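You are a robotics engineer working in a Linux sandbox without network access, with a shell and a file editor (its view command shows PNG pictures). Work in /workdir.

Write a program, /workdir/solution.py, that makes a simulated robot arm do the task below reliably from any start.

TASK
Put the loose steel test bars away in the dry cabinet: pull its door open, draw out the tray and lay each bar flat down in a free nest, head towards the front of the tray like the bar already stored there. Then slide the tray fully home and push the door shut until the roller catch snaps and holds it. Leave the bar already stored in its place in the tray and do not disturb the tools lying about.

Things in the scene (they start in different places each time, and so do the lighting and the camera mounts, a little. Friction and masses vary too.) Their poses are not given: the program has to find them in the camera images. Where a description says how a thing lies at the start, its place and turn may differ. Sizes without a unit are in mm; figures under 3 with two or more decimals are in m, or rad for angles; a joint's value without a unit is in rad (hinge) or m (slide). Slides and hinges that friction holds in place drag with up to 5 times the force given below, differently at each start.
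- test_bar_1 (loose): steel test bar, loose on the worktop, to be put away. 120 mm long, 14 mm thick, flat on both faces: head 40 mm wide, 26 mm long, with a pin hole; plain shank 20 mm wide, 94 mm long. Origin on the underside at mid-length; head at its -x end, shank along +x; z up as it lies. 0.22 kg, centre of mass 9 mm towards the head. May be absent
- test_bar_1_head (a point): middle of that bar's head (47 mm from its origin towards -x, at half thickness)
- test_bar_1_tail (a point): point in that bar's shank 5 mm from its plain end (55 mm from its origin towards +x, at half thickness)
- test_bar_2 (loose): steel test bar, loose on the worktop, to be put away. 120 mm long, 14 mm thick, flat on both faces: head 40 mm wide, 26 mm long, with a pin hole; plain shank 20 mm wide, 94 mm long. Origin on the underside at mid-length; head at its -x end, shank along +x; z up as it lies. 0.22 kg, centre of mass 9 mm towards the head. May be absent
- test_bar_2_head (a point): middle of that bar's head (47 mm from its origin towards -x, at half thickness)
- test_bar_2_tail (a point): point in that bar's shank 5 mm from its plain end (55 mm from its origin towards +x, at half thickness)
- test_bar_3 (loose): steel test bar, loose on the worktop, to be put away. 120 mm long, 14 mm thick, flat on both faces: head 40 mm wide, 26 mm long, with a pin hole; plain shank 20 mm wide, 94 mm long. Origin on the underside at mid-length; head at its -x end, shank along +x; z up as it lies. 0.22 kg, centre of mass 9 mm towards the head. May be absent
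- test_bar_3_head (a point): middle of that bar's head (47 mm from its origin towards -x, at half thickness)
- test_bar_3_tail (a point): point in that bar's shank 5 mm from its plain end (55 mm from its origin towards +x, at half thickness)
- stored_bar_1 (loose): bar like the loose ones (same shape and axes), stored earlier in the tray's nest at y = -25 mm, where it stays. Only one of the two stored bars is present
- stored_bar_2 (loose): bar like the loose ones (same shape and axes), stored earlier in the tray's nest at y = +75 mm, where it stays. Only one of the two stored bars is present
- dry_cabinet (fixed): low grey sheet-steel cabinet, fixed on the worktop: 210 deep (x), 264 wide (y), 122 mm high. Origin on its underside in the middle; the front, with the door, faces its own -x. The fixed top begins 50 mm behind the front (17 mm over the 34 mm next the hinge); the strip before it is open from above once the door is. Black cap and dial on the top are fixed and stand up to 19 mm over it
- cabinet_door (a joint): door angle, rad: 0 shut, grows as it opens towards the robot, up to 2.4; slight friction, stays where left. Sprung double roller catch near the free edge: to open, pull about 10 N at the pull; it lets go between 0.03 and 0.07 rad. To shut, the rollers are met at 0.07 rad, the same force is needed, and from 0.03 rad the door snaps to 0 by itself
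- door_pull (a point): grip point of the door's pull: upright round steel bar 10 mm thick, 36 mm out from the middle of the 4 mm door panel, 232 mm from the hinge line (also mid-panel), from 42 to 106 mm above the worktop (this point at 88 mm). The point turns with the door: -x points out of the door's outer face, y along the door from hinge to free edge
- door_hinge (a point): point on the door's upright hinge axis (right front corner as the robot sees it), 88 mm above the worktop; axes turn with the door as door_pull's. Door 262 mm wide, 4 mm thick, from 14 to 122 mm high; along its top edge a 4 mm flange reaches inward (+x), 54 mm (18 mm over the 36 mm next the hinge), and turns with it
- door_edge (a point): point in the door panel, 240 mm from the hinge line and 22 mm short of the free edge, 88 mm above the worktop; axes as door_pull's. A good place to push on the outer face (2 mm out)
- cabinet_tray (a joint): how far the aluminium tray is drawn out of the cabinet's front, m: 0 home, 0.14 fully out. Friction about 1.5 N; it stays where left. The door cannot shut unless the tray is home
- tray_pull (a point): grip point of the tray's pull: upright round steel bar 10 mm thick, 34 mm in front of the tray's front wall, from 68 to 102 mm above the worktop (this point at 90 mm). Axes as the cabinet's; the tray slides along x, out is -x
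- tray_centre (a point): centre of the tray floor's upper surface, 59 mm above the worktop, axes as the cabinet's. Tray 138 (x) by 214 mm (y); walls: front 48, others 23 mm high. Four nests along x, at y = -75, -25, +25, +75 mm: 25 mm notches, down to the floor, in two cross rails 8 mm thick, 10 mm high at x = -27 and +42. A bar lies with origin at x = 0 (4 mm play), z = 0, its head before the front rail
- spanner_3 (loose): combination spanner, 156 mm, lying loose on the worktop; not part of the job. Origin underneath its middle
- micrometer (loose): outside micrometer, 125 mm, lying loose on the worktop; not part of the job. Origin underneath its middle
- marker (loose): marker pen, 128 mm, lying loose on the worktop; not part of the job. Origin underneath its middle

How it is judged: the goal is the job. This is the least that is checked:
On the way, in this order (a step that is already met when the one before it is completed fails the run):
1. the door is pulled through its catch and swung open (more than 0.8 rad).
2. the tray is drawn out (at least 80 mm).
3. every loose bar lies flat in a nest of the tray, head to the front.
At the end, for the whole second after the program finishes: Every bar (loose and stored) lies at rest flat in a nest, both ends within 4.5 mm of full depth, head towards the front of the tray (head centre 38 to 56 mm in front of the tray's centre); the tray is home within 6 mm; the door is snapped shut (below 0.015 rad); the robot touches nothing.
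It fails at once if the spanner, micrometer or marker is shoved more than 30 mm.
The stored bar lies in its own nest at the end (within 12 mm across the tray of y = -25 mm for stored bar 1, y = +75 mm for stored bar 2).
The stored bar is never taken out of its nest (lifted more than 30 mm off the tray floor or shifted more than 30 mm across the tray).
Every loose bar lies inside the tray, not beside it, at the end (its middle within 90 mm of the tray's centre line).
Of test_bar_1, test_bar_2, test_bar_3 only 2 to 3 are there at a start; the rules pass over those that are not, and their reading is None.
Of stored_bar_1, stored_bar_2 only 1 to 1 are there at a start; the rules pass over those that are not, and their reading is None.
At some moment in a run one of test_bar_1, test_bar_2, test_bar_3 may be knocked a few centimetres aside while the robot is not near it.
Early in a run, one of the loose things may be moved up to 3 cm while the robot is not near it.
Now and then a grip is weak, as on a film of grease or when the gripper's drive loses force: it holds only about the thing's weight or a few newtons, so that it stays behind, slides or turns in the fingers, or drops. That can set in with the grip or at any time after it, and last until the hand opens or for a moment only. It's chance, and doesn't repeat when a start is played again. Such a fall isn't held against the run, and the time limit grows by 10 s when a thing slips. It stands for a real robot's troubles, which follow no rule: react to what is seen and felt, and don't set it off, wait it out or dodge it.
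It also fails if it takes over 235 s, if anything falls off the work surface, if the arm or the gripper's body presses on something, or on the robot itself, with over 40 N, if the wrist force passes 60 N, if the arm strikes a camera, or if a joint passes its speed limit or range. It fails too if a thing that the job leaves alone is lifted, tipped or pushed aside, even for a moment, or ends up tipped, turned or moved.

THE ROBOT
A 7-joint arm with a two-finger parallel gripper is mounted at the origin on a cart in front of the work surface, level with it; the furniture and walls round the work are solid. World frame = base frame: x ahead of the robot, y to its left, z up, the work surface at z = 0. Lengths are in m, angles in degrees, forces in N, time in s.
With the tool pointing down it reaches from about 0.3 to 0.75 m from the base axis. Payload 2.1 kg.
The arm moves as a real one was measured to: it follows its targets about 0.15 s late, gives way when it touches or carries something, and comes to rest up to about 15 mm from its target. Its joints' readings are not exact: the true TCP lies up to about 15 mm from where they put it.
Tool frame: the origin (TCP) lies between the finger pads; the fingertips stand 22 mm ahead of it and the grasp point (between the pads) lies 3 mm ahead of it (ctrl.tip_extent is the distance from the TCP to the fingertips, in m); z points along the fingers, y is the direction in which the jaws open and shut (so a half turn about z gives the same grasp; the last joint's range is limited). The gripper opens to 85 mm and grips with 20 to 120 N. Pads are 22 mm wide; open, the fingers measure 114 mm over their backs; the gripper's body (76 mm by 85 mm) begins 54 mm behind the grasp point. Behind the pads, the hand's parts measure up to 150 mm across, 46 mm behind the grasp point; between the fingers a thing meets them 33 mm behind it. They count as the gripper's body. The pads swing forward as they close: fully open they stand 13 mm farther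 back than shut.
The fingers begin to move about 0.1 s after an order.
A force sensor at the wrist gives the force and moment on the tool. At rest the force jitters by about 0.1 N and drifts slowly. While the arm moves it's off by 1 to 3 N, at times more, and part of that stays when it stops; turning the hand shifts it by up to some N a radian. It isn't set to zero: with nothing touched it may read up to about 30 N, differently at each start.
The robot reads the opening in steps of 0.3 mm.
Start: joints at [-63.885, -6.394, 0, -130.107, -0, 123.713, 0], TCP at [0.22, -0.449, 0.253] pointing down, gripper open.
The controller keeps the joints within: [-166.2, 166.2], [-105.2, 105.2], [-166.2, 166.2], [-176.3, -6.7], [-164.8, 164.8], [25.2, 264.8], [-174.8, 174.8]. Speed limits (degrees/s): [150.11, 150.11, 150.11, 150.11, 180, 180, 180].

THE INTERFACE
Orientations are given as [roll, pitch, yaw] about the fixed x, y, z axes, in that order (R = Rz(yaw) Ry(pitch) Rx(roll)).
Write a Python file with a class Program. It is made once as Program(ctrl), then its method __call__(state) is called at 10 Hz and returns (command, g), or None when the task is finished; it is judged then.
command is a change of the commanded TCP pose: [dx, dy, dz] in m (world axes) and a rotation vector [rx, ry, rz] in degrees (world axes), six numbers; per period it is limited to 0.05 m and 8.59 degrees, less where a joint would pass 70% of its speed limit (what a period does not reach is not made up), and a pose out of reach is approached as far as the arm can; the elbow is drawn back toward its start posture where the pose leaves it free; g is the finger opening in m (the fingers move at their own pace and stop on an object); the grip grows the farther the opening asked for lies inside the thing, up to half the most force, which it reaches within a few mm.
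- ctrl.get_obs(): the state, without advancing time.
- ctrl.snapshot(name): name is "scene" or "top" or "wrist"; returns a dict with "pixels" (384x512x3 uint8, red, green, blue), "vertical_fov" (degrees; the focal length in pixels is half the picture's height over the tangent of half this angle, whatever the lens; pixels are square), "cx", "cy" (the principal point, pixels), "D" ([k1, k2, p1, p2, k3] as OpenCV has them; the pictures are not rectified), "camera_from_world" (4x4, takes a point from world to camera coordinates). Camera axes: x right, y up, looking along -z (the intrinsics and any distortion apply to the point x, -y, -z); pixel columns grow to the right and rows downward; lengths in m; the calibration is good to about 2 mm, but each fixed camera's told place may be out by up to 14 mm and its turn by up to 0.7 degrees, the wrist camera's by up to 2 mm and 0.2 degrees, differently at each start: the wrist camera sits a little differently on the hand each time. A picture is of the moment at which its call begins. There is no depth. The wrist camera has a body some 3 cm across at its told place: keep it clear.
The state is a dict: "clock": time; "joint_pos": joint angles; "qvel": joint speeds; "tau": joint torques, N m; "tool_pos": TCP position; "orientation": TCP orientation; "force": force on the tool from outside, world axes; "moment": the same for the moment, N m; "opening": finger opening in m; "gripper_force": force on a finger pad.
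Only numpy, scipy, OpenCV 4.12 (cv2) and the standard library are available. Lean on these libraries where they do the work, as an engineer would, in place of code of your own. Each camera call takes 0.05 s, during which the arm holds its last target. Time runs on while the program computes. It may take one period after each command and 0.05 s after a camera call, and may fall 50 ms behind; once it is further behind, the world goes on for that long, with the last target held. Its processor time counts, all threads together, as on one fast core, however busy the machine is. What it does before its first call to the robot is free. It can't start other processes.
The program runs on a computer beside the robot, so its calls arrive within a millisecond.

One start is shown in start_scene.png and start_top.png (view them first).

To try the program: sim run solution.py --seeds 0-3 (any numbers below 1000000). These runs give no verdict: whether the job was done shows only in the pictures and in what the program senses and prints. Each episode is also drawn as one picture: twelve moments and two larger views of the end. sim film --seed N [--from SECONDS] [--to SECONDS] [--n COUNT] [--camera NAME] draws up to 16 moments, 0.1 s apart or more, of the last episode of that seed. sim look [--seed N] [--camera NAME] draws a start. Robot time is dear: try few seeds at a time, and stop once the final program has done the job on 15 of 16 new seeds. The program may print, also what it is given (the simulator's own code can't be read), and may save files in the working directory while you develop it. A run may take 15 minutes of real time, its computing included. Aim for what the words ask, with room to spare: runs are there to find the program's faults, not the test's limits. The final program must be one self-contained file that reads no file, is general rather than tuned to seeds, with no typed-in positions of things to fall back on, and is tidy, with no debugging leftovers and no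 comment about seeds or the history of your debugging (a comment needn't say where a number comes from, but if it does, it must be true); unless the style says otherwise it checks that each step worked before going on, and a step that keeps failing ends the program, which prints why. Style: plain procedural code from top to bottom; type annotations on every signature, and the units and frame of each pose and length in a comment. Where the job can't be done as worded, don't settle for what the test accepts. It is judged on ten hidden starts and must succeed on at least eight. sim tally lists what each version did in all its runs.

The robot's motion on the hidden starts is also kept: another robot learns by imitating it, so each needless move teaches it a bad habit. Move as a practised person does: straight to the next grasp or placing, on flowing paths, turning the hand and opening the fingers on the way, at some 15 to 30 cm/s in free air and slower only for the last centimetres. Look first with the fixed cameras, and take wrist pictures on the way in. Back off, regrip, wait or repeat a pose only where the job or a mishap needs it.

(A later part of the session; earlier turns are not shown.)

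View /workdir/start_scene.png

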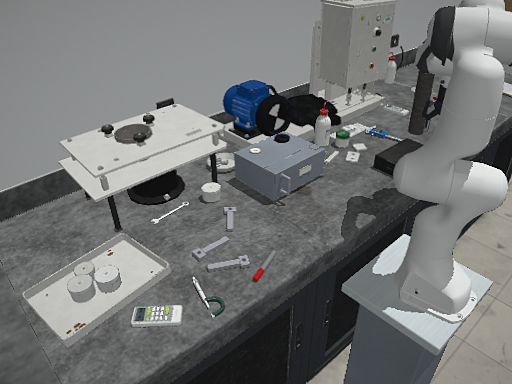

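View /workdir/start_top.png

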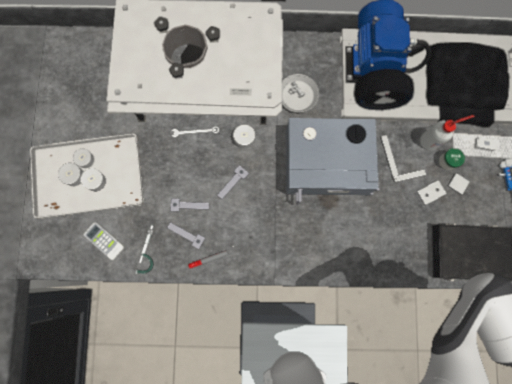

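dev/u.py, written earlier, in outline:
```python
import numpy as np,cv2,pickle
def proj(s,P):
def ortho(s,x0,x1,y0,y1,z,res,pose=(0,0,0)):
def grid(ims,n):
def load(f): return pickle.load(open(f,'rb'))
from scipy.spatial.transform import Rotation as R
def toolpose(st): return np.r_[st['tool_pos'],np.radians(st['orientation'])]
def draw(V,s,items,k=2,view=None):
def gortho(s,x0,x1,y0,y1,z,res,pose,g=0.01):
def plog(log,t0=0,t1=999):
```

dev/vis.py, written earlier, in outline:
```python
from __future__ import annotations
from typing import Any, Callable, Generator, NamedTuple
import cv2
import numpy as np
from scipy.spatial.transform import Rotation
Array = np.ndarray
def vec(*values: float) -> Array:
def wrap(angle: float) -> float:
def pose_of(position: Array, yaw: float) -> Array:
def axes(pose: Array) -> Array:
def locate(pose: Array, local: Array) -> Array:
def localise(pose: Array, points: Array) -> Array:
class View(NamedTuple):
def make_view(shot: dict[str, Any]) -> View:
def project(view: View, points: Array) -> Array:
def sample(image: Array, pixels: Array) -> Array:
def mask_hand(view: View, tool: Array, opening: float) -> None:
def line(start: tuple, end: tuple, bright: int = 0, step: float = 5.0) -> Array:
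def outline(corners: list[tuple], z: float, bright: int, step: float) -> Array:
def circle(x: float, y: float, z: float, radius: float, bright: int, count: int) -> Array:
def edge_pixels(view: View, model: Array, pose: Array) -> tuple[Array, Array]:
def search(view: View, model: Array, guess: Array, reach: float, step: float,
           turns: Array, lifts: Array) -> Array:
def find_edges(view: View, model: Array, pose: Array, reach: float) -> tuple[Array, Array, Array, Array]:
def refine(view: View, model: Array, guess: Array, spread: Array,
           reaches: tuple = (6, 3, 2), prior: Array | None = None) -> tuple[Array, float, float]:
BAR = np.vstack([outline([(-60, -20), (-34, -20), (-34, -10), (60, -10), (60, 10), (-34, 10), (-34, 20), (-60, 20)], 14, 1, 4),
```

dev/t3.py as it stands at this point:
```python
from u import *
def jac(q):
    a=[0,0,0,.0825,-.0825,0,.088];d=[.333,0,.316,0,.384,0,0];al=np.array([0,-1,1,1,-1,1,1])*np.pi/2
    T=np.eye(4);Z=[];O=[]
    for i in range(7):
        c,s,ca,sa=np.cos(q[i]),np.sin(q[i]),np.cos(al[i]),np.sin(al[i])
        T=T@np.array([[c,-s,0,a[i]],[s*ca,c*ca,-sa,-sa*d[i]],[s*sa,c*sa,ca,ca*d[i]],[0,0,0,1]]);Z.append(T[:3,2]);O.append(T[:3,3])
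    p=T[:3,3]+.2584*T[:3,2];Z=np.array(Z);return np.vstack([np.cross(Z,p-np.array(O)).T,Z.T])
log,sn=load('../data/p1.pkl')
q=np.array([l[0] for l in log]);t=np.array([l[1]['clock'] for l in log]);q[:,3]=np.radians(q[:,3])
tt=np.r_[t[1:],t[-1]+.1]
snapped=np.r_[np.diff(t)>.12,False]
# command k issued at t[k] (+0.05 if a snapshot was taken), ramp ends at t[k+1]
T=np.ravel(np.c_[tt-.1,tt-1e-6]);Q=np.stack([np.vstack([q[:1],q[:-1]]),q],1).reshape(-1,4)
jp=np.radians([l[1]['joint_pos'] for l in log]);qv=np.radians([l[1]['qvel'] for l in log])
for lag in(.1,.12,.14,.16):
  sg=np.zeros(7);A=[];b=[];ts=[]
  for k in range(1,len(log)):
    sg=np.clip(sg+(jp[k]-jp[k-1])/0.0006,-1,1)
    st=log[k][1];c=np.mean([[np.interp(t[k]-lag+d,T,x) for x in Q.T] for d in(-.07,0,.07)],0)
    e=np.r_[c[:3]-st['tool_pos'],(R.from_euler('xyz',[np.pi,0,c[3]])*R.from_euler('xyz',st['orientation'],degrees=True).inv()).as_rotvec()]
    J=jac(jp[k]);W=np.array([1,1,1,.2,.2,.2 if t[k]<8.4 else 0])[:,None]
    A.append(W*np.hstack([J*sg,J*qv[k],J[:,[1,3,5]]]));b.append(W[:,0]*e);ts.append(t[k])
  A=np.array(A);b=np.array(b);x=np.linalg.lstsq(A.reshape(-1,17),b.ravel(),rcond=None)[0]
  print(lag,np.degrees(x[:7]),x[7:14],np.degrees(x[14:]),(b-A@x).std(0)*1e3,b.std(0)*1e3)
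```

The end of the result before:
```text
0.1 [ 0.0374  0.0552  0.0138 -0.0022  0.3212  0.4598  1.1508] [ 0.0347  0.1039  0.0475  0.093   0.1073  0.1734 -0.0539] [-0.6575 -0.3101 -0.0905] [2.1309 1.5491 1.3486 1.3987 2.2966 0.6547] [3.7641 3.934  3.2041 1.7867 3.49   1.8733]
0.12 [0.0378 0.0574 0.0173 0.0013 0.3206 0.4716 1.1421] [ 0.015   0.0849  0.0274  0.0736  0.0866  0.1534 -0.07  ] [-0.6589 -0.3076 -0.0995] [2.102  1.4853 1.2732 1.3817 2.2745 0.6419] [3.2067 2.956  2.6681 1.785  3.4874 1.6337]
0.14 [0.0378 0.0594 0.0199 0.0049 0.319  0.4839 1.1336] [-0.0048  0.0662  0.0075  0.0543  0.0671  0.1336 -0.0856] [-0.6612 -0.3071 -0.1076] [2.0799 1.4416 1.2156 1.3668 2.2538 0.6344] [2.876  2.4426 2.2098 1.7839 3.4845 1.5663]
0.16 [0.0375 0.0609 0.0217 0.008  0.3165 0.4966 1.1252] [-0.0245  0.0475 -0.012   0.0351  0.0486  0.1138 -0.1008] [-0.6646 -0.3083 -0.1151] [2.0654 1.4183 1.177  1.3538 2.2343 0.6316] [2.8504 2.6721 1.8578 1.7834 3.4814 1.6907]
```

```bash
cd /workdir/dev; cat > t4.py <<'E'
exec(open('t3.py').read().split("log,sn")[0])
def series(fn):
    if 'p1' in fn:
        log,sn=load(fn);q=np.array([l[0] for l in log]);q[:,3]=np.radians(q[:,3]);tr=np.zeros((len(q),6))
    else:
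        log,sn=stream(fn);q=np.array([l[0] for l in log]);tr=np.array([l[2] for l in log])
    t=np.array([l[1]['clock'] for l in log]);tt=np.r_[t[1:],t[-1]+.1];q=np.c_[q,tr]
    T=np.ravel(np.c_[tt-.1,tt-1e-6]);Q=np.stack([np.vstack([q[:1],q[:-1]]),q],1).reshape(-1,10)
    out=[]
    for k in range(len(log)):
        st=log[k][1];c=np.mean([[np.interp(t[k]-.14+d,T,x) for x in Q.T] for d in(-.07,0,.07)],0)
        e=np.r_[c[:3]+c[4:7]-st['tool_pos'],(R.from_rotvec(c[7:])*R.from_euler('xyz',[np.pi,0,c[3]])*R.from_euler('xyz',st['orientation'],degrees=True).inv()).as_rotvec()]
        J=jac(np.radians(st['joint_pos']));out.append(np.r_[t[k],np.degrees(np.linalg.pinv(J)@e),st['qvel']])
    return np.array(out)
def plot(D):
    im=np.full((7*200,1800,3),255,'u1')
    for j in range(7):
        y0=j*200+100
        for g in(-1,-.5,0,.5,1): cv2.line(im,(0,int(y0-g*60)),(1800,int(y0-g*60)),(200,200,200) if g else (0,0,0))
        x=np.arange(len(D))*1800/len(D)
        cv2.polylines(im,[np.c_[x,y0-60*np.clip(D[:,1+j],-1.6,1.6)].astype('i4')],0,(0,0,255),2)
        cv2.polylines(im,[np.c_[x,y0-3*np.clip(D[:,8+j],-30,30)].astype('i4')],0,(255,0,0),1)
    cv2.imwrite('../m.png',im)
if __name__=='__main__':
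    b=series('../data/p2.pkl');plot(np.vstack([series('../data/p1.pkl'),b[(b[:,0]<4.3)|(b[:,0]>9)]]))
E
python3 t4.py
```

View /workdir/m.png

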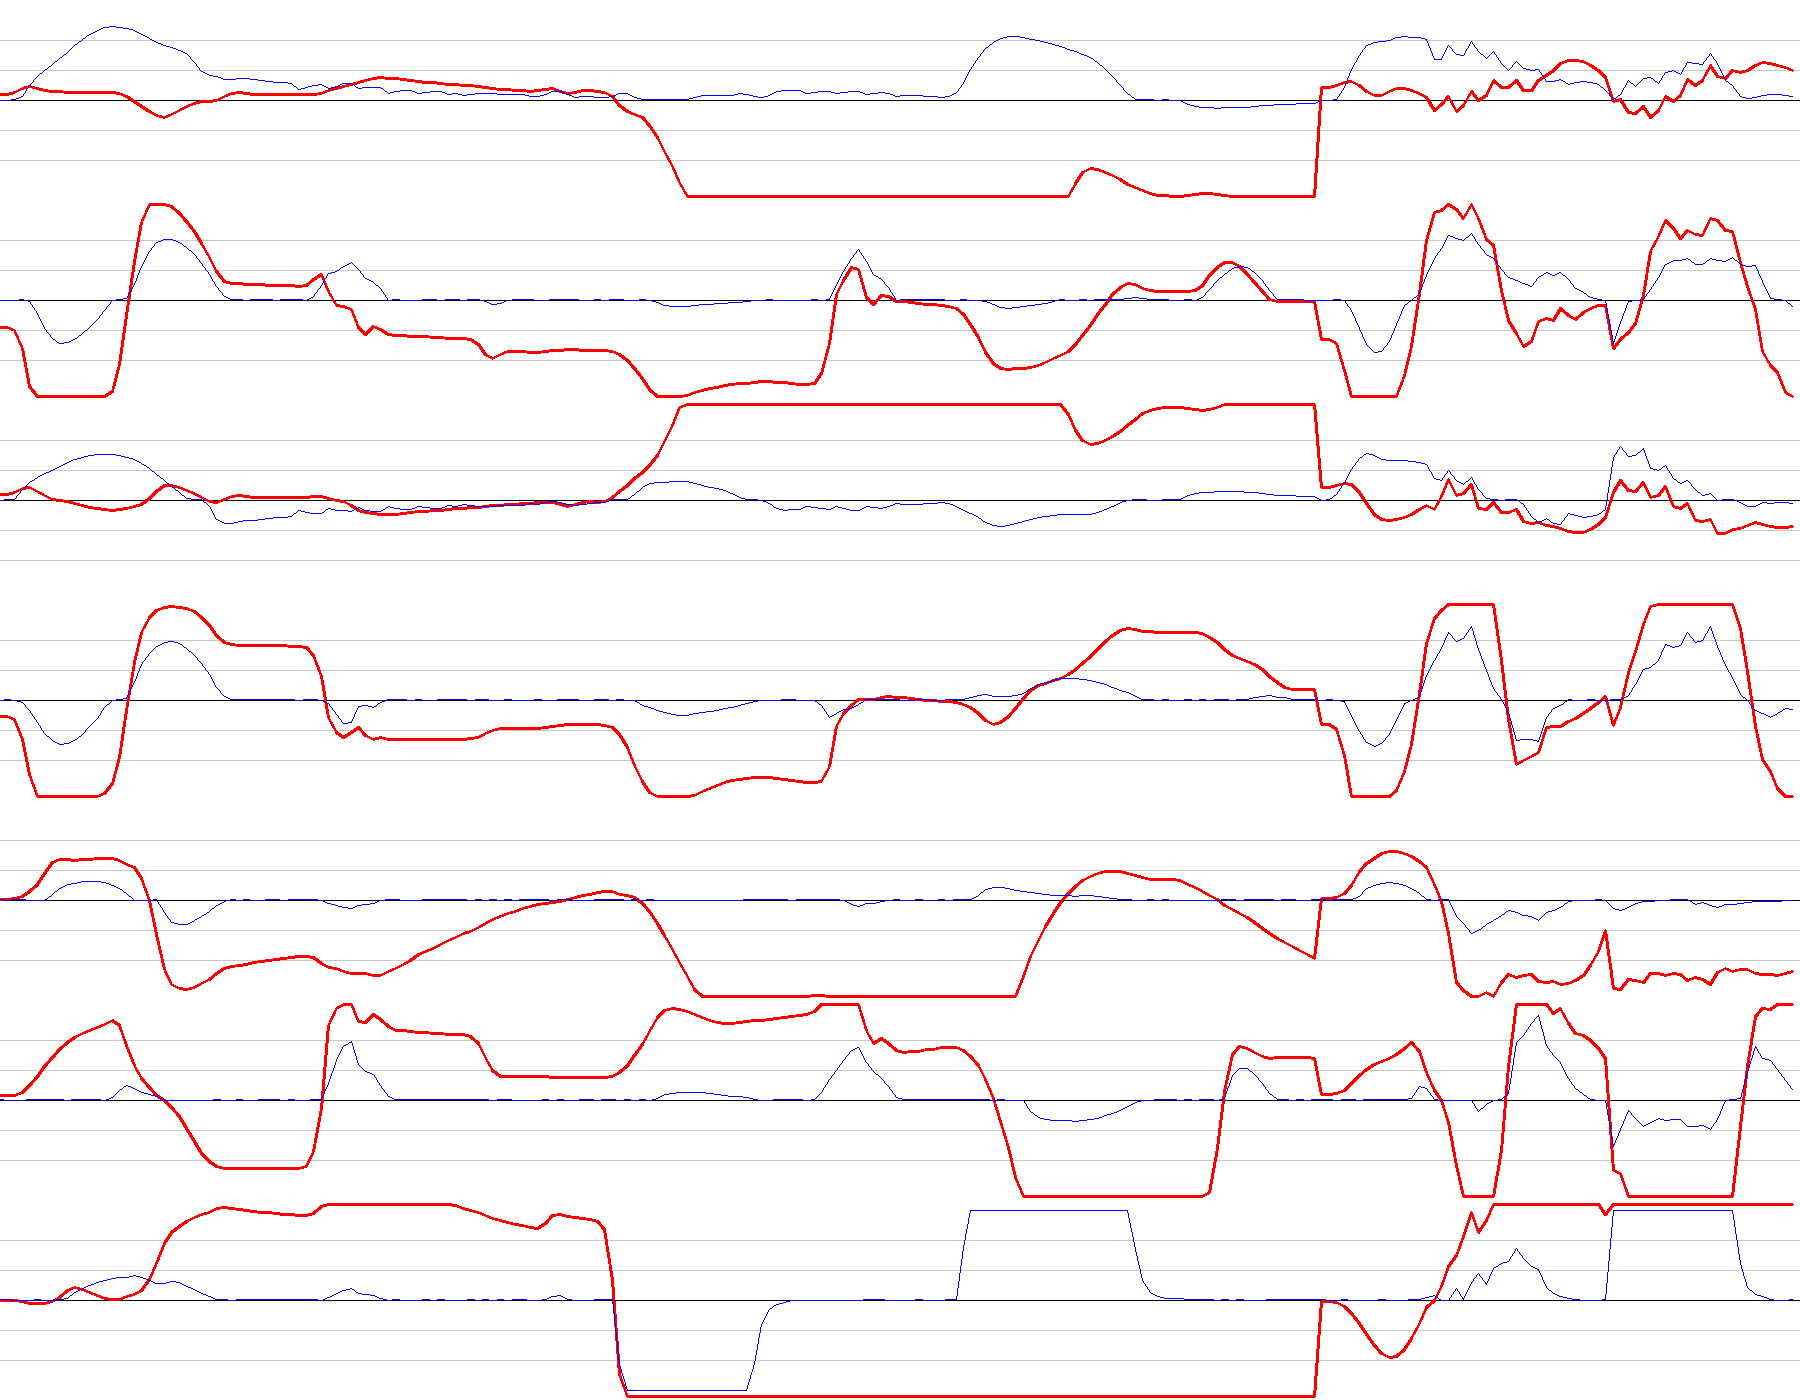

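```bash
cd /workdir/dev; cat > t5.py <<'E'
exec(open('t3.py').read().split("log,sn")[0])
from scipy.optimize import least_squares
def series(fn,lag,ok):
    if 'p1' in fn:
        log,sn=load(fn);q=np.array([l[0] for l in log]);q[:,3]=np.radians(q[:,3]);tr=np.zeros((len(q),6))
    else:
        log,sn=stream(fn);q=np.array([l[0] for l in log]);tr=np.array([l[2] for l in log])
    t=np.array([l[1]['clock'] for l in log]);tt=np.r_[t[1:],t[-1]+.1];q=np.c_[q,tr]
    T=np.ravel(np.c_[tt-.1,tt-1e-6]);Q=np.stack([np.vstack([q[:1],q[:-1]]),q],1).reshape(-1,10)
    out=[]
    for k in range(1,len(log)):
        if not ok(t[k]):continue
        st=log[k][1];c=np.mean([[np.interp(t[k]-lag+d,T,x) for x in Q.T] for d in(-.07,0,.07)],0)
        w=np.array([1,1,1,.2,.2,.2])
        if 'p1' in fn and t[k]>8.4: c[3]=np.radians(st['orientation'][2]);w[5]=0
        e=np.r_[c[:3]+c[4:7]-st['tool_pos'],(R.from_rotvec(c[7:])*R.from_euler('xyz',[np.pi,0,c[3]])*R.from_euler('xyz',st['orientation'],degrees=True).inv()).as_rotvec()]
        J=jac(np.radians(st['joint_pos']));out.append((e,J,np.radians(st['qvel']),w,np.radians(st['joint_pos']-log[k-1][1]['joint_pos'])))
    return out
for lag in(.12,.14,.16):
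    D=series('../data/p1.pkl',lag,lambda t:1)+series('../data/p2.pkl',lag,lambda t:t<4.3 or t>9.1)
    E,J,V,W,DQ=[np.array(x) for x in zip(*D)]
    def model(kq,kx,kr,h):
        Jf=J.copy();r=np.array([0,0,h]);Jf[:,:3]+=np.cross(J[:,3:].transpose(0,2,1),r).transpose(0,2,1)
        K=np.diag(kq)+Jf.transpose(0,2,1)@(np.array([kx]*3+[kr]*3)[:,None]*Jf);C=np.linalg.inv(K)
        return C,Jf
    C,Jf=model([40,30,50,25,35,25,10],750,15,.15)
    S=np.zeros((len(E),7));s=np.zeros(7)
    for k in range(len(E)): s=np.clip(s+DQ[k]/.0005,-1,1);S[k]=s
    mov=(np.abs(V)>.02)
    JC=J@C
    A=np.concatenate([JC*S[:,None],JC*V[:,None],JC@J.transpose(0,2,1)[:,:,2:3]],2)*W[:,:,None]
    sel=mov[:,[1,3,5]].all(1)
    for m in(sel,sel|True):
        x=np.linalg.lstsq(A[m].reshape(-1,15),(E*W)[m].ravel(),rcond=None)[0]
        print(lag,m.sum(),x[:7],x[7:14],x[14:],(E*W-A@x)[m].std(0)*1e3,(E*W)[m].std(0)*1e3)
print(np.linalg.inv((J@C@J.transpose(0,2,1))[50][:3,:3]))
E
python3 t5.py
```

```text
0.12 51 [0.7427 1.5411 0.2103 1.1901 0.6319 0.8173 0.3365] [0.988  0.2968 6.851  1.9226 4.0703 0.445  1.6641] [2.3034] [1.2643 1.2259 1.6614 1.7877 0.8867 1.8843] [3.7939 2.0656 3.2031 2.0005 5.0454 7.3068]
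0.12 238 [ 0.4214  0.6854 -0.1204  0.4376  0.4855  0.3723  0.2885] [ 3.1161  5.9695 11.5041  5.0545  5.0107  2.515   1.5782] [2.7936] [1.8345 2.1202 1.5329 1.469  2.013  1.9705] [3.3256 3.5013 2.6872 1.6514 3.9305 4.7865]
0.14 51 [ 0.5607  1.3362 -0.0753  1.0951  0.7219  0.8064  0.3946] [-6.4639 -0.2355  3.2355  0.0679  3.5122  0.2333  1.2021] [2.6763] [1.2134 1.2855 1.6389 1.3427 1.0612 1.6851] [3.0944 2.0826 2.4784 1.9827 4.9738 5.5272]
0.14 238 [ 0.3995  0.6522 -0.0982  0.4419  0.5091  0.3677  0.3328] [-4.7157  4.4901  5.4046  3.2024  4.2136  2.3914  1.1566] [2.9018] [1.8005 2.0603 1.4313 1.1863 1.997  1.7011] [3.0173 2.9658 2.1859 1.6401 3.8951 3.6899]
0.16 51 [ 0.3939  1.1343 -0.3157  1.0022  0.8089  0.7955  0.4495] [-13.9976  -0.8063  -0.915   -1.8267   3.0902   0.0265   0.7419] [3.0444] [1.3012 1.4409 1.9339 1.1867 1.3693 1.3857] [2.9991 2.8858 2.1111 1.9653 4.9043 3.8235]
0.16 238 [ 0.3888  0.6173 -0.0744  0.4459  0.5333  0.3625  0.3758] [-12.6094   3.0006  -0.6367   1.3466   3.4781   2.2768   0.7401] [3.0074] [1.8216 2.0954 1.5438 1.1944 2.0322 1.443 ] [3.2188 3.1612 1.8694 1.6293 3.8616 2.7605]
[[ 642.3798  -19.0651 -201.7373]
 [ -19.0651  658.801    19.3145]
 [-201.7373   19.3145  954.3231]]
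```

```bash
cd /workdir/dev; cat > t6.py <<'E'
from u import *
import vis as V,time
from vis import *
log,sn=stream('../data/p2.pkl')
CAB=np.vstack([outline([(-109,-132),(105,-132),(105,132),(-109,132)],122,0,6),line((-109,-130,14),(-109,132,14),0,8),line((-109,132,14),(-109,132,122),0,8)])
EX=np.vstack([line((-143,102,42),(-143,102,106)),line((-143,102,106),(-109,102,106)),line((-143,102,42),(-109,102,42)),line((-55,-132,122),(-55,132,122)),line((-107,-130,14),(-107,-130,122))])
ims=[]
for i in (1,2,3,4,5):
    s=sn[i];v=make_view(s);mask_hand(v,toolpose(s['state']),s['state']['opening'])
    p=search(v,CAB,vec(.668,-.089,0,0,0,-.159),.04,.004,vec(-.02,0,.02),vec(-.01,0,.01))
    p2,q,f=refine(v,CAB,p,vec(.02,.02,.01,1e-4,1e-4,.05));p3,q3,f=refine(v,CAB,p2,vec(.02,.02,.01,.01,.01,.05));print(p2,q,p3,q3,f)
    if i<4:ims.append(draw(V,s,[(CAB,p2),(EX,p2)],4)[500:1300])
cv2.imwrite('../m.png',grid(ims,1))
E
python3 t6.py
```

View /workdir/m.png

```text
[ 0.6653 -0.0979 -0.0053  0.     -0.     -0.132 ] 0.7310319747338793 [ 0.6651 -0.098  -0.004  -0.0025 -0.0039 -0.1338] 0.7337900542774017 0.40096618357487923
[ 0.6693 -0.0936 -0.0083 -0.     -0.     -0.1367] 0.6421066226250629 [ 0.6658 -0.0989  0.0019 -0.0031 -0.0105 -0.1379] 0.6820336972989947 0.4927536231884058
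[ 0.6715 -0.0942 -0.0103 -0.     -0.     -0.1388] 0.5074845094053722 [ 0.6718 -0.0944 -0.0114 -0.0061  0.0006 -0.1408] 0.5150811180402374 0.5314009661835749
[ 0.6723 -0.0966 -0.0049 -0.     -0.     -0.1402] 0.553340940697369 [ 0.6728 -0.0965 -0.0063 -0.0028 -0.0019 -0.1374] 0.6033100177465271 0.32367149758454106
[ 0.6321 -0.1154 -0.0164 -0.     -0.     -0.135 ] 0.3557572768909594 [ 0.6329 -0.1171 -0.0181 -0.0095 -0.0022 -0.1395] 0.38394029916160693 0.37681159420289856
```

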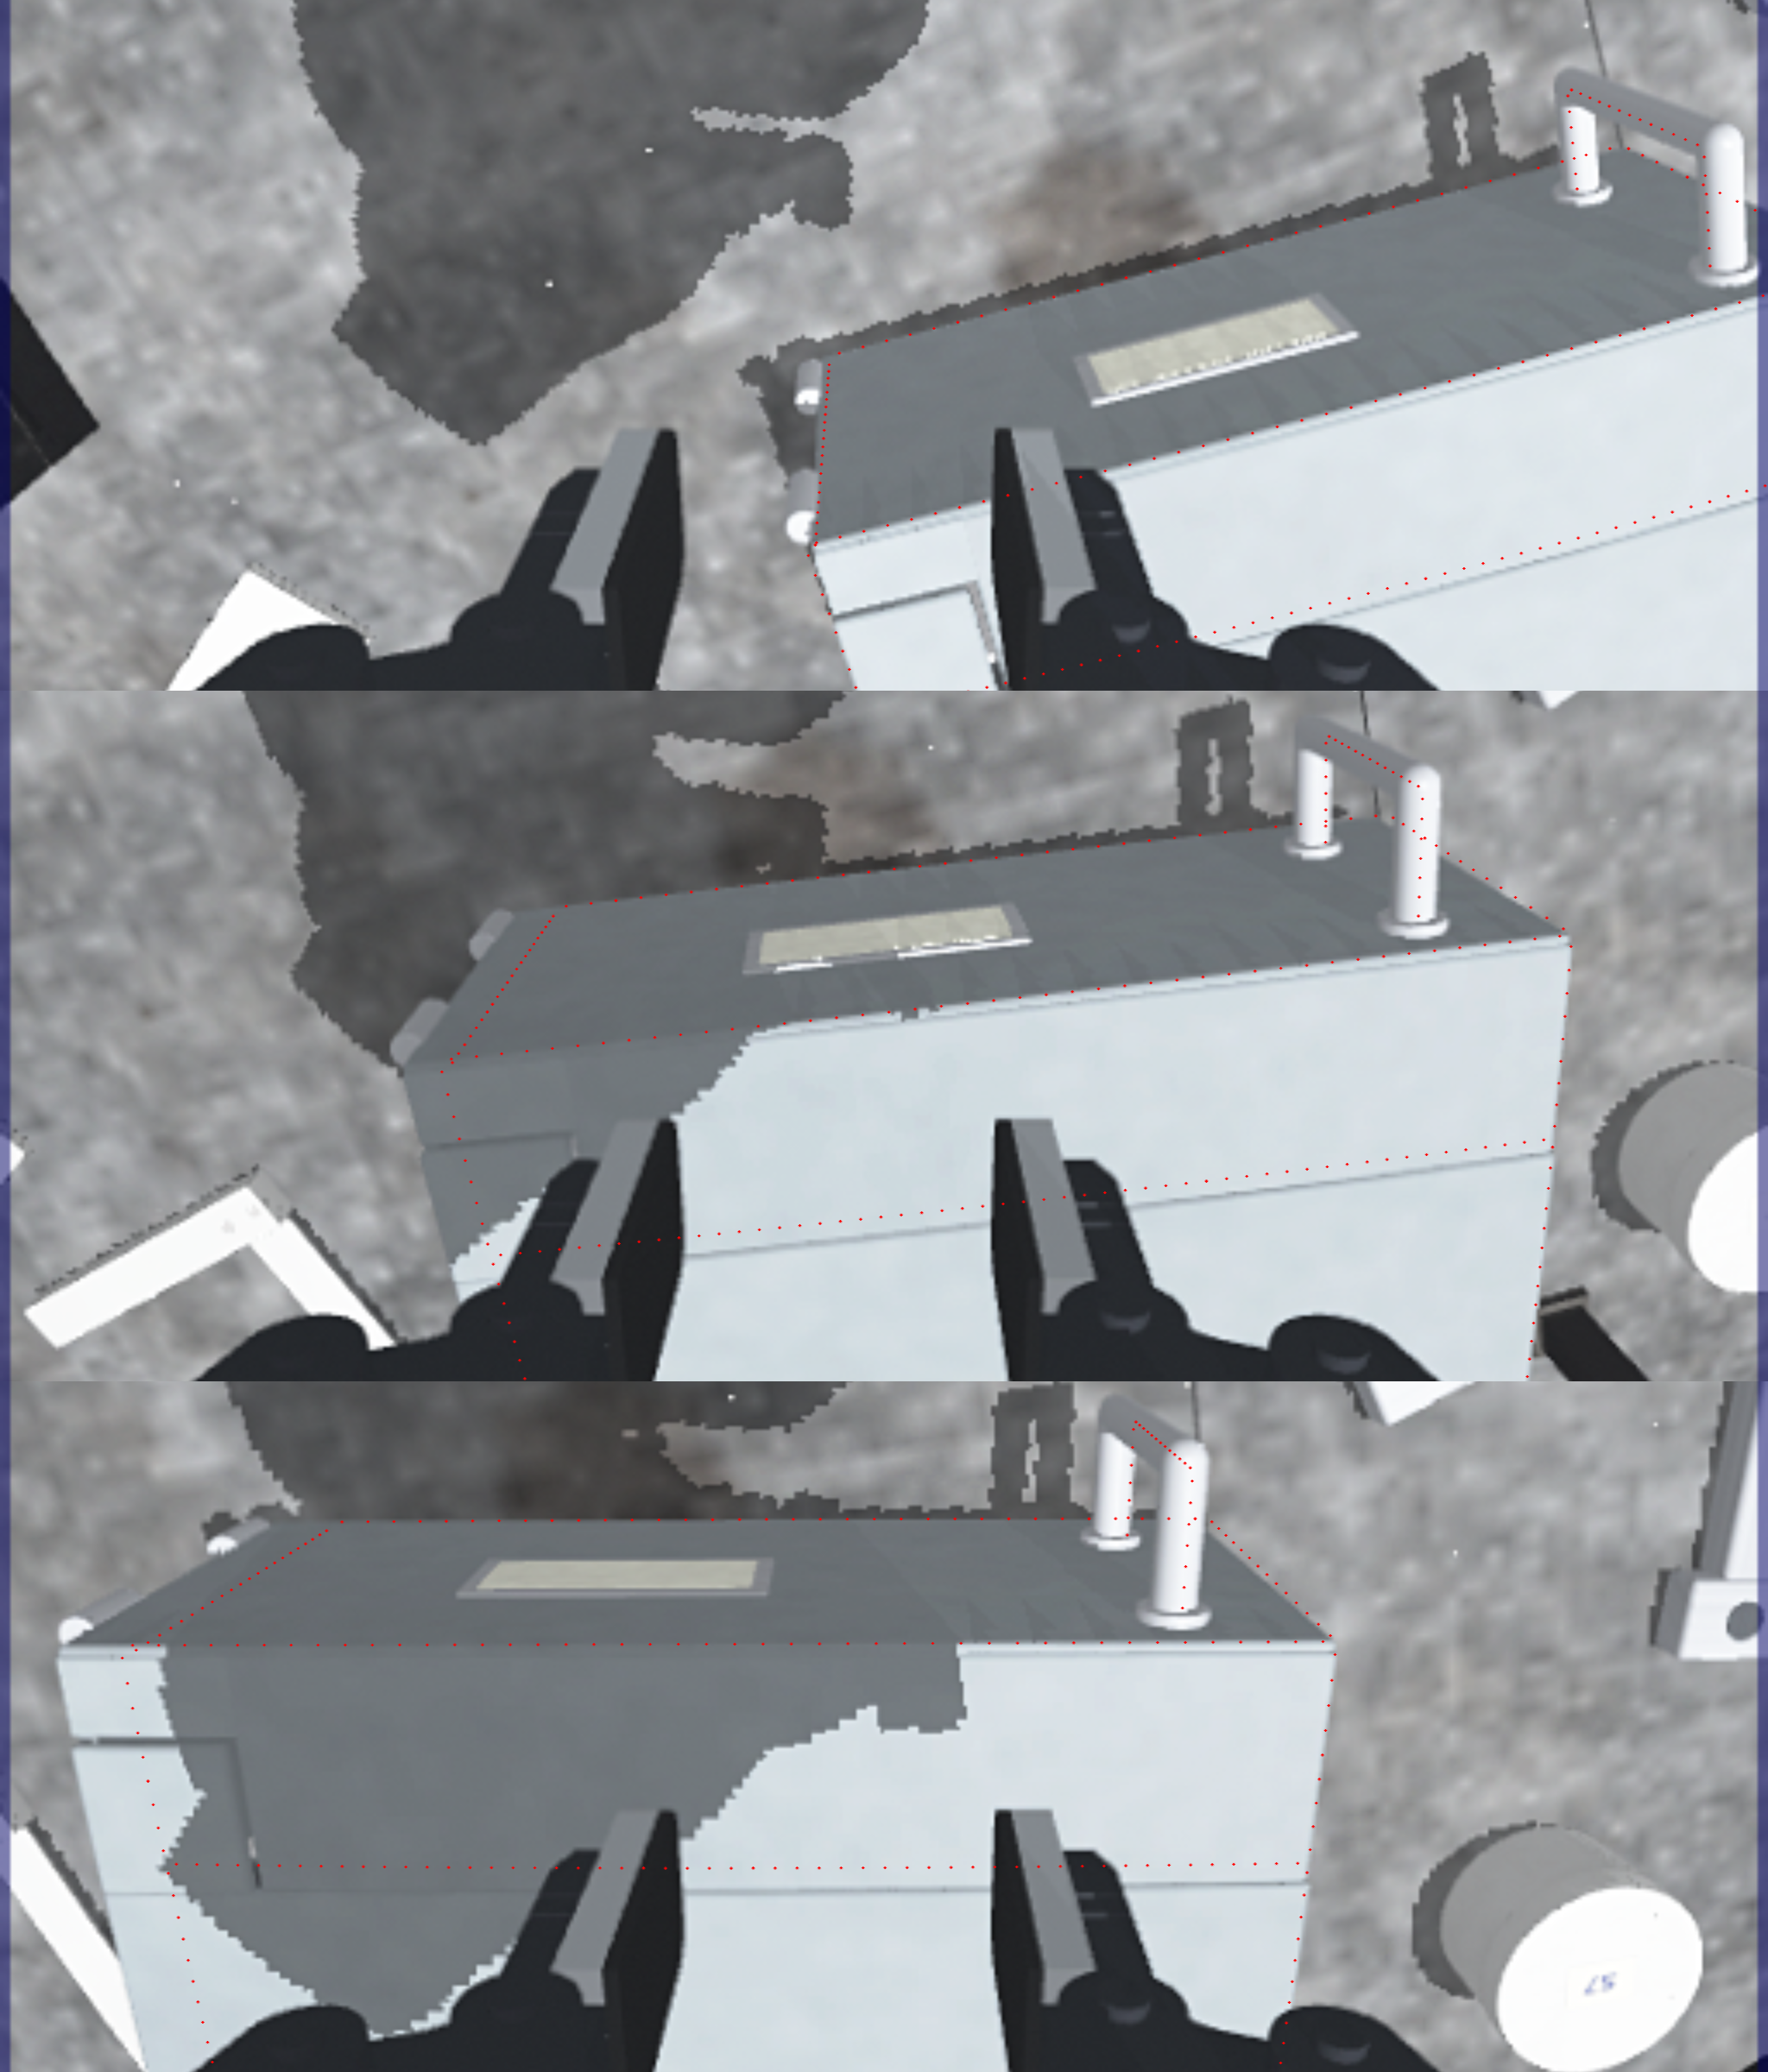

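```bash
cd /workdir/dev; cat > t7.py <<'E'
from u import *
from vis import *
from scipy.optimize import least_squares
log,sn=stream('../data/p2.pkl')
obs={1:dict(th=(813,543),bh=(822,358),l1=(1088,355),l2=(1313,295),l3=(1340,332),l4=(1103,392),bf=(1625,148),et=(1725,142),eb=(1572,83),rt=(1727,270),rb=(1583,192),k=(800,527)),
2:dict(th=(402,1070),tf=(1570,935),bh=(512,912),bf=(1378,815),l1=(760,933),l2=(1003,905),l3=(1015,937),l4=(757,965),et=(1422,785),eb=(1312,730),rt=(1414,923),rb=(1312,848),sf=(1552,1152),k=(403,1048)),
3:dict(th=(58,1647),tf=(1335,1640),bh=(272,1521),bf=(1205,1518),l1=(503,1560),l2=(760,1559),l3=(755,1587),l4=(476,1589),et=(1186,1461),eb=(1117,1410),rt=(1174,1614),rb=(1111,1539),sf=(1308,1883),k=(75,1632))}
init=dict(th=(-109,-131,122),tf=(-109,131,122),bh=(-109,-131,14),bf=(-109,131,14),l1=(-110,-40,60),l2=(-110,30,60),l3=(-110,30,80),l4=(-110,-40,80),et=(-143,102,106),eb=(-143,102,42),rt=(-111,102,106),rb=(-111,102,42),sf=(-55,132,122),k=(-110,-132,110))
names=list(init);P0=np.array([init[n] for n in names],float)
sig=np.full(P0.shape,20.);sig[:4]=.3;sig[2:4,2]=3;sig[4:8,0]=1;sig[12,2]=.3
def res(x):
    P=x[18:].reshape(-1,3);r=[((P-P0)/sig).ravel()]
    for j,i in enumerate(obs):
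        pose=x[6*j:6*j+6];v=make_view(sn[i]) if i not in VV else VV[i];VV[i]=v
        for n,(a,b) in obs[i].items():
            uv=np.array([a*1.1584,b*1.1584-800*j+500])/4-.375
            r.append((project(v,locate(pose,P[names.index(n)]/1e3))-uv)/.7)
        r.append(pose[3:5]/.02)
    return np.concatenate(r)
VV={}
r=least_squares(res,np.r_[np.tile([.666,-.098,0,0,0,-.135],3),P0.ravel()],x_scale='jac')
print(r.x[:18].reshape(3,6),np.abs(r.fun).max(),r.fun.std())
for n,p in zip(names,r.x[18:].reshape(-1,3)):print(n,p.round(1))
cab=r.x[12:18].copy();cab[3:5]=0
ims=[cv2.resize(sn[i]['pixels'][60:310,:,::-1],None,fx=3.5,fy=3.5,interpolation=cv2.INTER_CUBIC) for i in(15,16,18)]
cv2.imwrite('../m.png',grid(ims,1)[:2600])
E
python3 t7.py
```

View /workdir/m.png

```text
[[ 0.6623 -0.0986 -0.0007 -0.0216  0.0009 -0.1446]
 [ 0.664  -0.1002  0.0023 -0.0186  0.0012 -0.1432]
 [ 0.6662 -0.0994  0.0046 -0.0087 -0.0035 -0.1418]] 1.60705901850674 0.44762479269707095
th [-108.9 -130.9  122. ]
tf [-109.1  131.   122. ]
bh [-109.1 -131.1   18.3]
bf [-108.9  131.    16.2]
l1 [-110.1  -53.4   63.6]
l2 [-110.6   10.3   64.6]
l3 [-109.7   10.3   85.9]
l4 [-109.8  -53.3   85.9]
et [-143.8  100.7  109.3]
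eb [-143.8   99.5   44.2]
rt [-110.6  100.6  108.6]
rb [-110.3   99.8   44.6]
sf [-53.2 131.9 122. ]
k [-107.7 -134.9  109.6]
```

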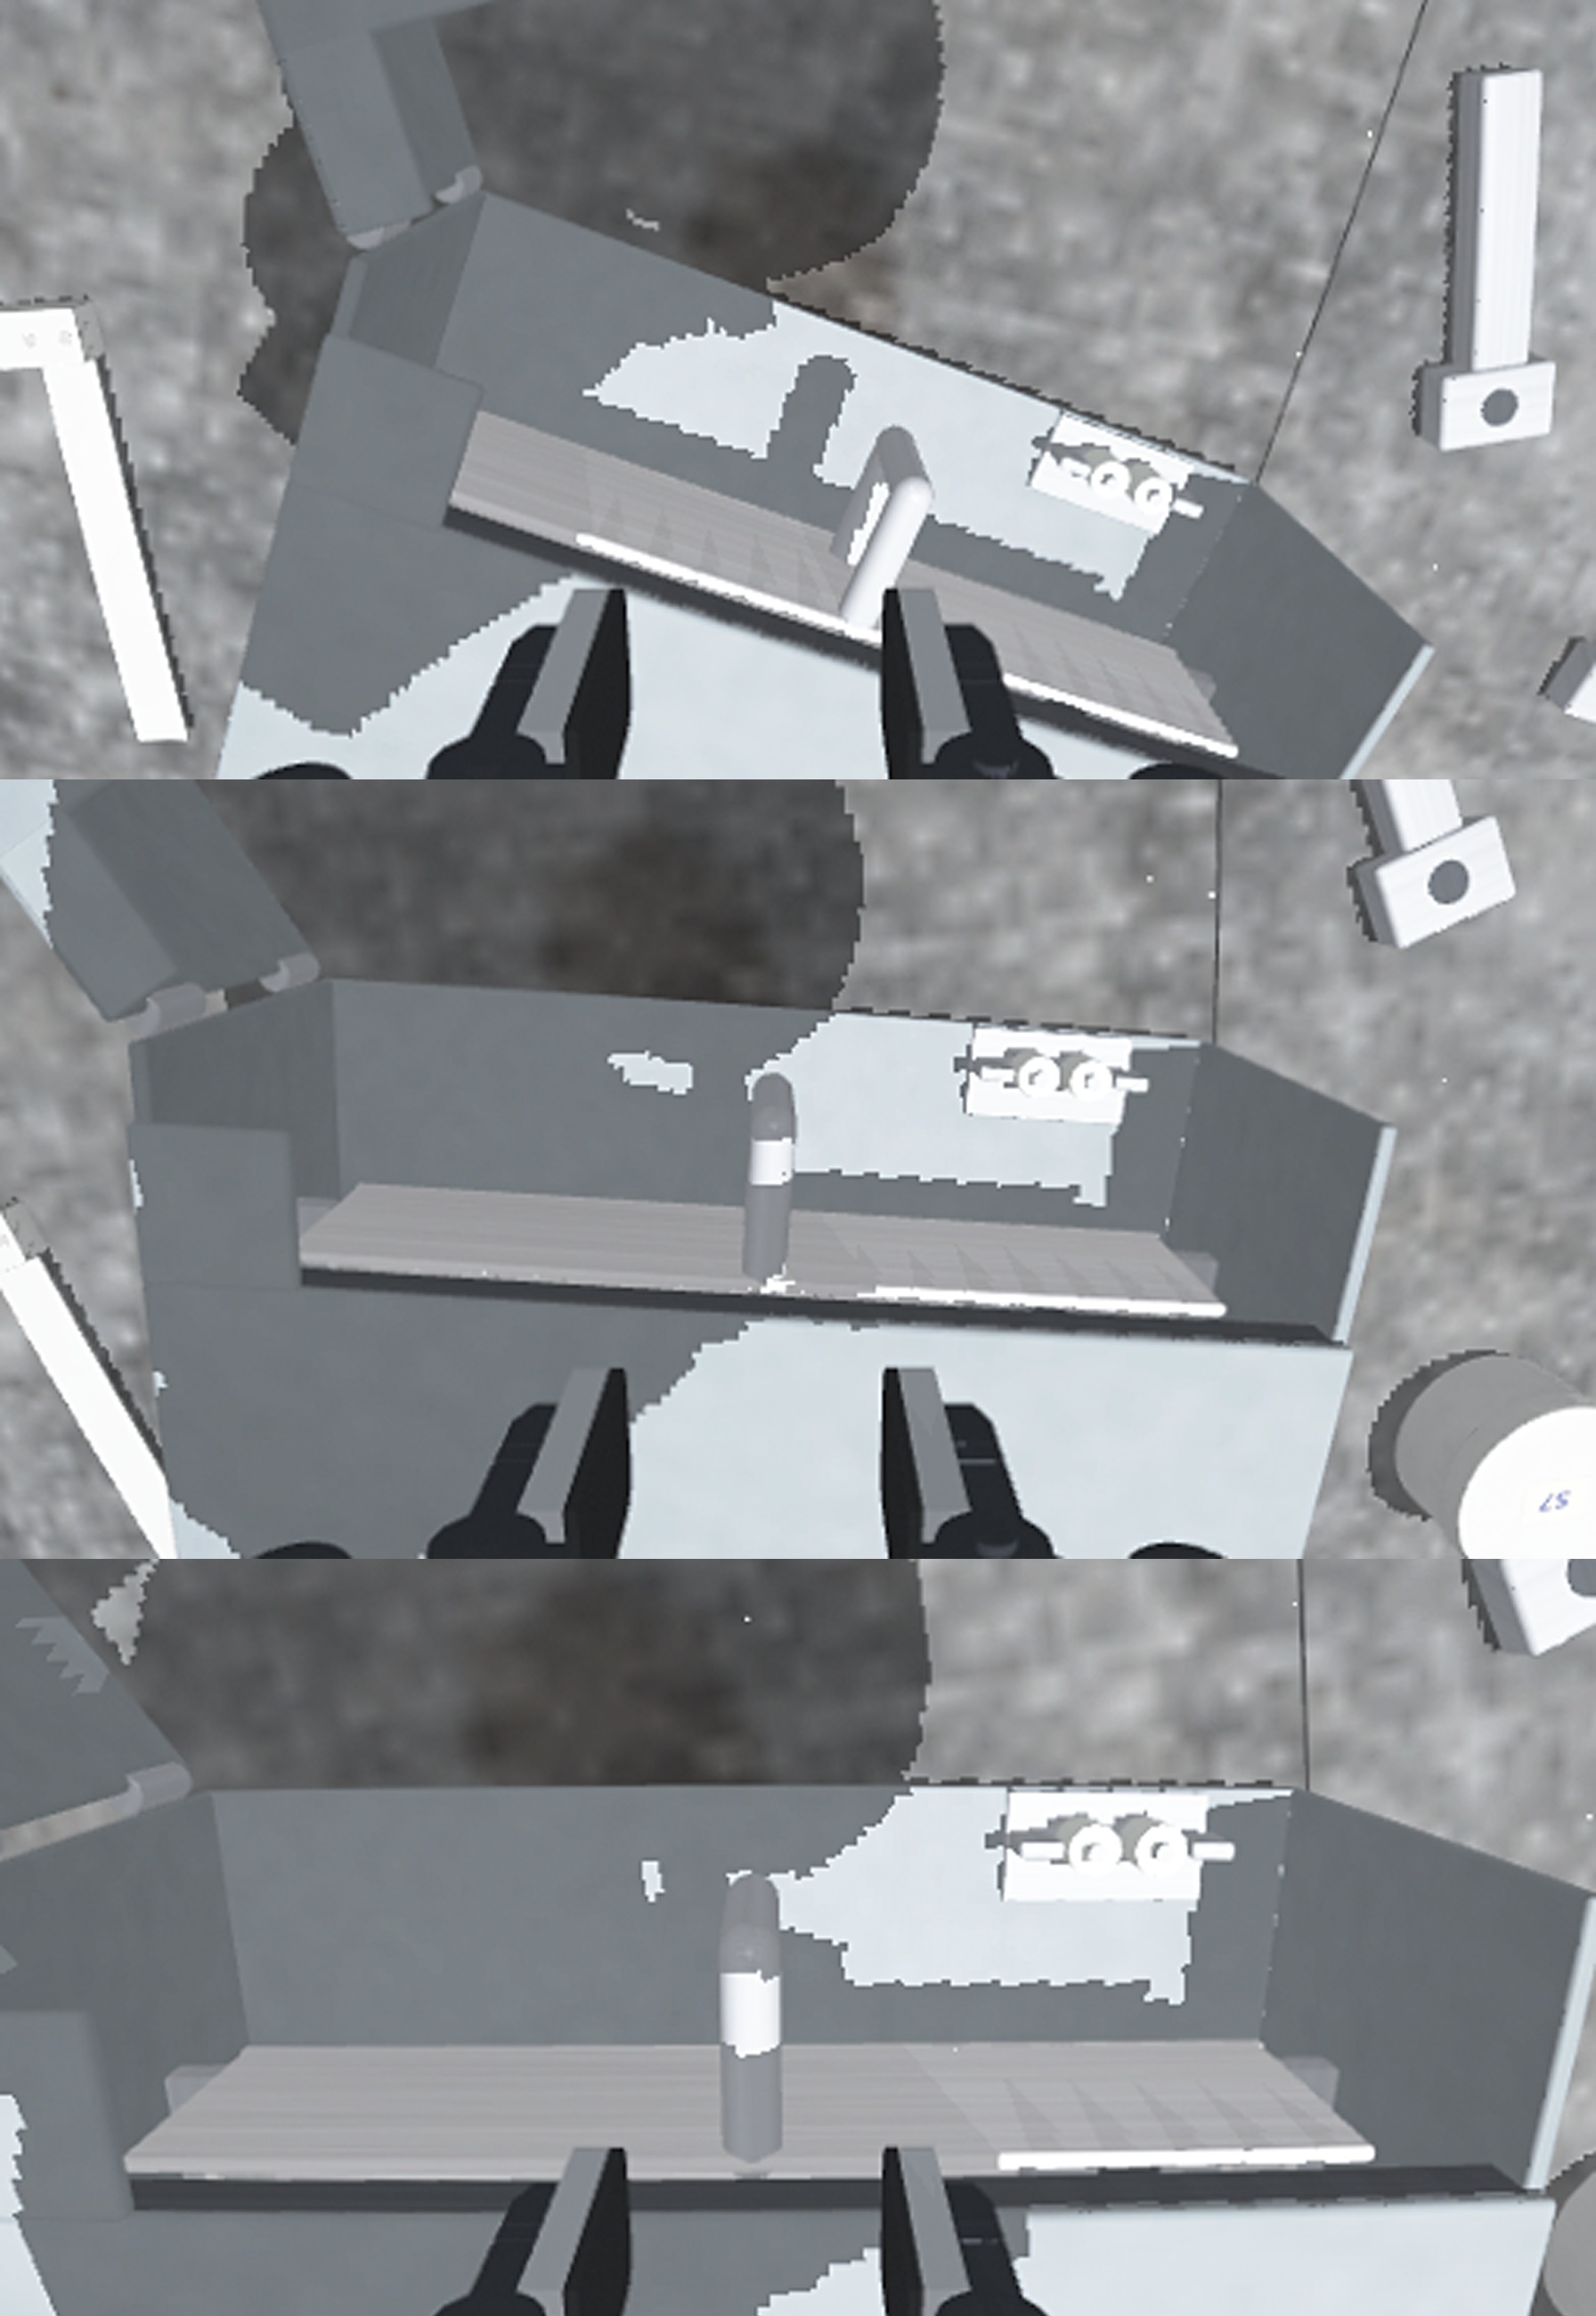

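```bash
cd /workdir/dev; cat > t8.py <<'E'
from u import *
from vis import *
from scipy.optimize import least_squares
log,sn=stream('../data/p2.pkl')
obs={15:dict(wl=(1435,650),wr=(350,257),fl=(1258,484),fr=(484,192),tt=(1237,748),tbl=(1175,651),tbr=(482,410),et=(914,494),eb=(896,443),n1=(482,387),n2=(444,524)),
16:dict(wl=(1397,1128),wr=(129,1042),fl=(1214,1043),fr=(332,981),tt=(1225,1307),tbl=(1160,1235),tbr=(357,1185),tl=(1353,1350),eb=(772,1092),et=(771,1131),n1=(290,1131),n2=(301,1284)),
18:dict(fl=(1306,1789),fr=(212,1791),tt=(1374,2148),tr=(124,2160),tbl=(1260,2041),tbr=(246,2047),tl=(1556,2200),eb=(750,1900),et=(750,1952),n1=(85,2012),n2=(133,2211))}
init=dict(wl=(-105,132,122),wr=(-105,-132,122),tl=(-55,132,122),fl=(-105,132,14),fr=(-105,-128,14),tt=(-55,107,107),tr=(-55,-107,107),tbl=(-55,107,56),tbr=(-55,-107,56),et=(-89,0,102),eb=(-89,0,68),n1=(-88,-98,122),n2=(-55,-98,122))
names=list(init);P0=np.array([init[n] for n in names],float)
sig=np.full(P0.shape,20.);sig[:3]=.3;sig[3:5,0]=.5;sig[3,1]=.5;sig[5:7,2]=.5;sig[11:,2]=.3;sig[9:11,2]=2
def res(x):
    P=x[18:].reshape(-1,3);r=[((P-P0)/sig).ravel()]
    for j,i in enumerate(obs):
        pose=x[6*j:6*j+6];v=make_view(sn[i]) if i not in VV else VV[i];VV[i]=v
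        for n,(a,b) in obs[i].items():
            uv=np.array([a*1.1228,b*1.1228-875*j])/3.5-.357+[0,60]
            r.append((project(v,locate(pose,P[names.index(n)]/1e3))-uv)/.7)
        r.append(pose[3:5]/.02)
    return np.concatenate(r)
VV={}
r=least_squares(res,np.r_[np.tile([.666,-.098,0,0,0,-.135],3),P0.ravel()],x_scale='jac')
print(r.x[:18].reshape(3,6),np.abs(r.fun).max(),r.fun.std())
for n,p in zip(names,r.x[18:].reshape(-1,3)):print(n,p.round(1))
# finger outline in the tool frame
s=sn[16];v=make_view(s);tp=toolpose(s['state']);print(s['state']['opening'])
for p in [(-.011,.018,.020),(-.011,-.018,.020),(-.011,.025,.02),(.011,.018,.02),(-.011,.018,-.017)]:print(p,((project(v,locate(tp,vec(*p)))-[0,60]+.357)*3.5+[0,875])/1.1228)
E
python3 t8.py
```

```text
[[ 0.6678 -0.0978 -0.0005  0.0017 -0.0131 -0.1392]
 [ 0.669  -0.0996  0.0029  0.007  -0.0196 -0.1401]
 [ 0.6686 -0.0975  0.0037  0.0018 -0.0145 -0.1371]] 1.8764251080553154 0.47299839325528253
wl [-105.   131.8  121.8]
wr [-105.  -132.   121.9]
tl [-55.  132.2 122.2]
fl [-104.9  132.    11.1]
fr [-105.1 -133.6    9.6]
tt [-57.3 108.3 107. ]
tr [ -55.4 -107.8  107. ]
tbl [-57.  108.8  55.3]
tbr [ -58.7 -106.8   61.9]
et [-91.2   1.9 102.8]
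eb [-91.9   0.7  68.8]
n1 [-88.1 -98.4 122. ]
n2 [-54.1 -97.7 122. ]
0.035934
(-0.011, 0.018, 0.02) [ 616.2493 1344.7022]
(-0.011, -0.018, 0.02) [ 873.5008 1345.0323]
(-0.011, 0.025, 0.02) [ 566.5608 1344.4832]
(0.011, 0.018, 0.02) [ 624.5182 1479.9853]
(-0.011, 0.018, -0.017) [ 565.1351 1494.496 ]
```

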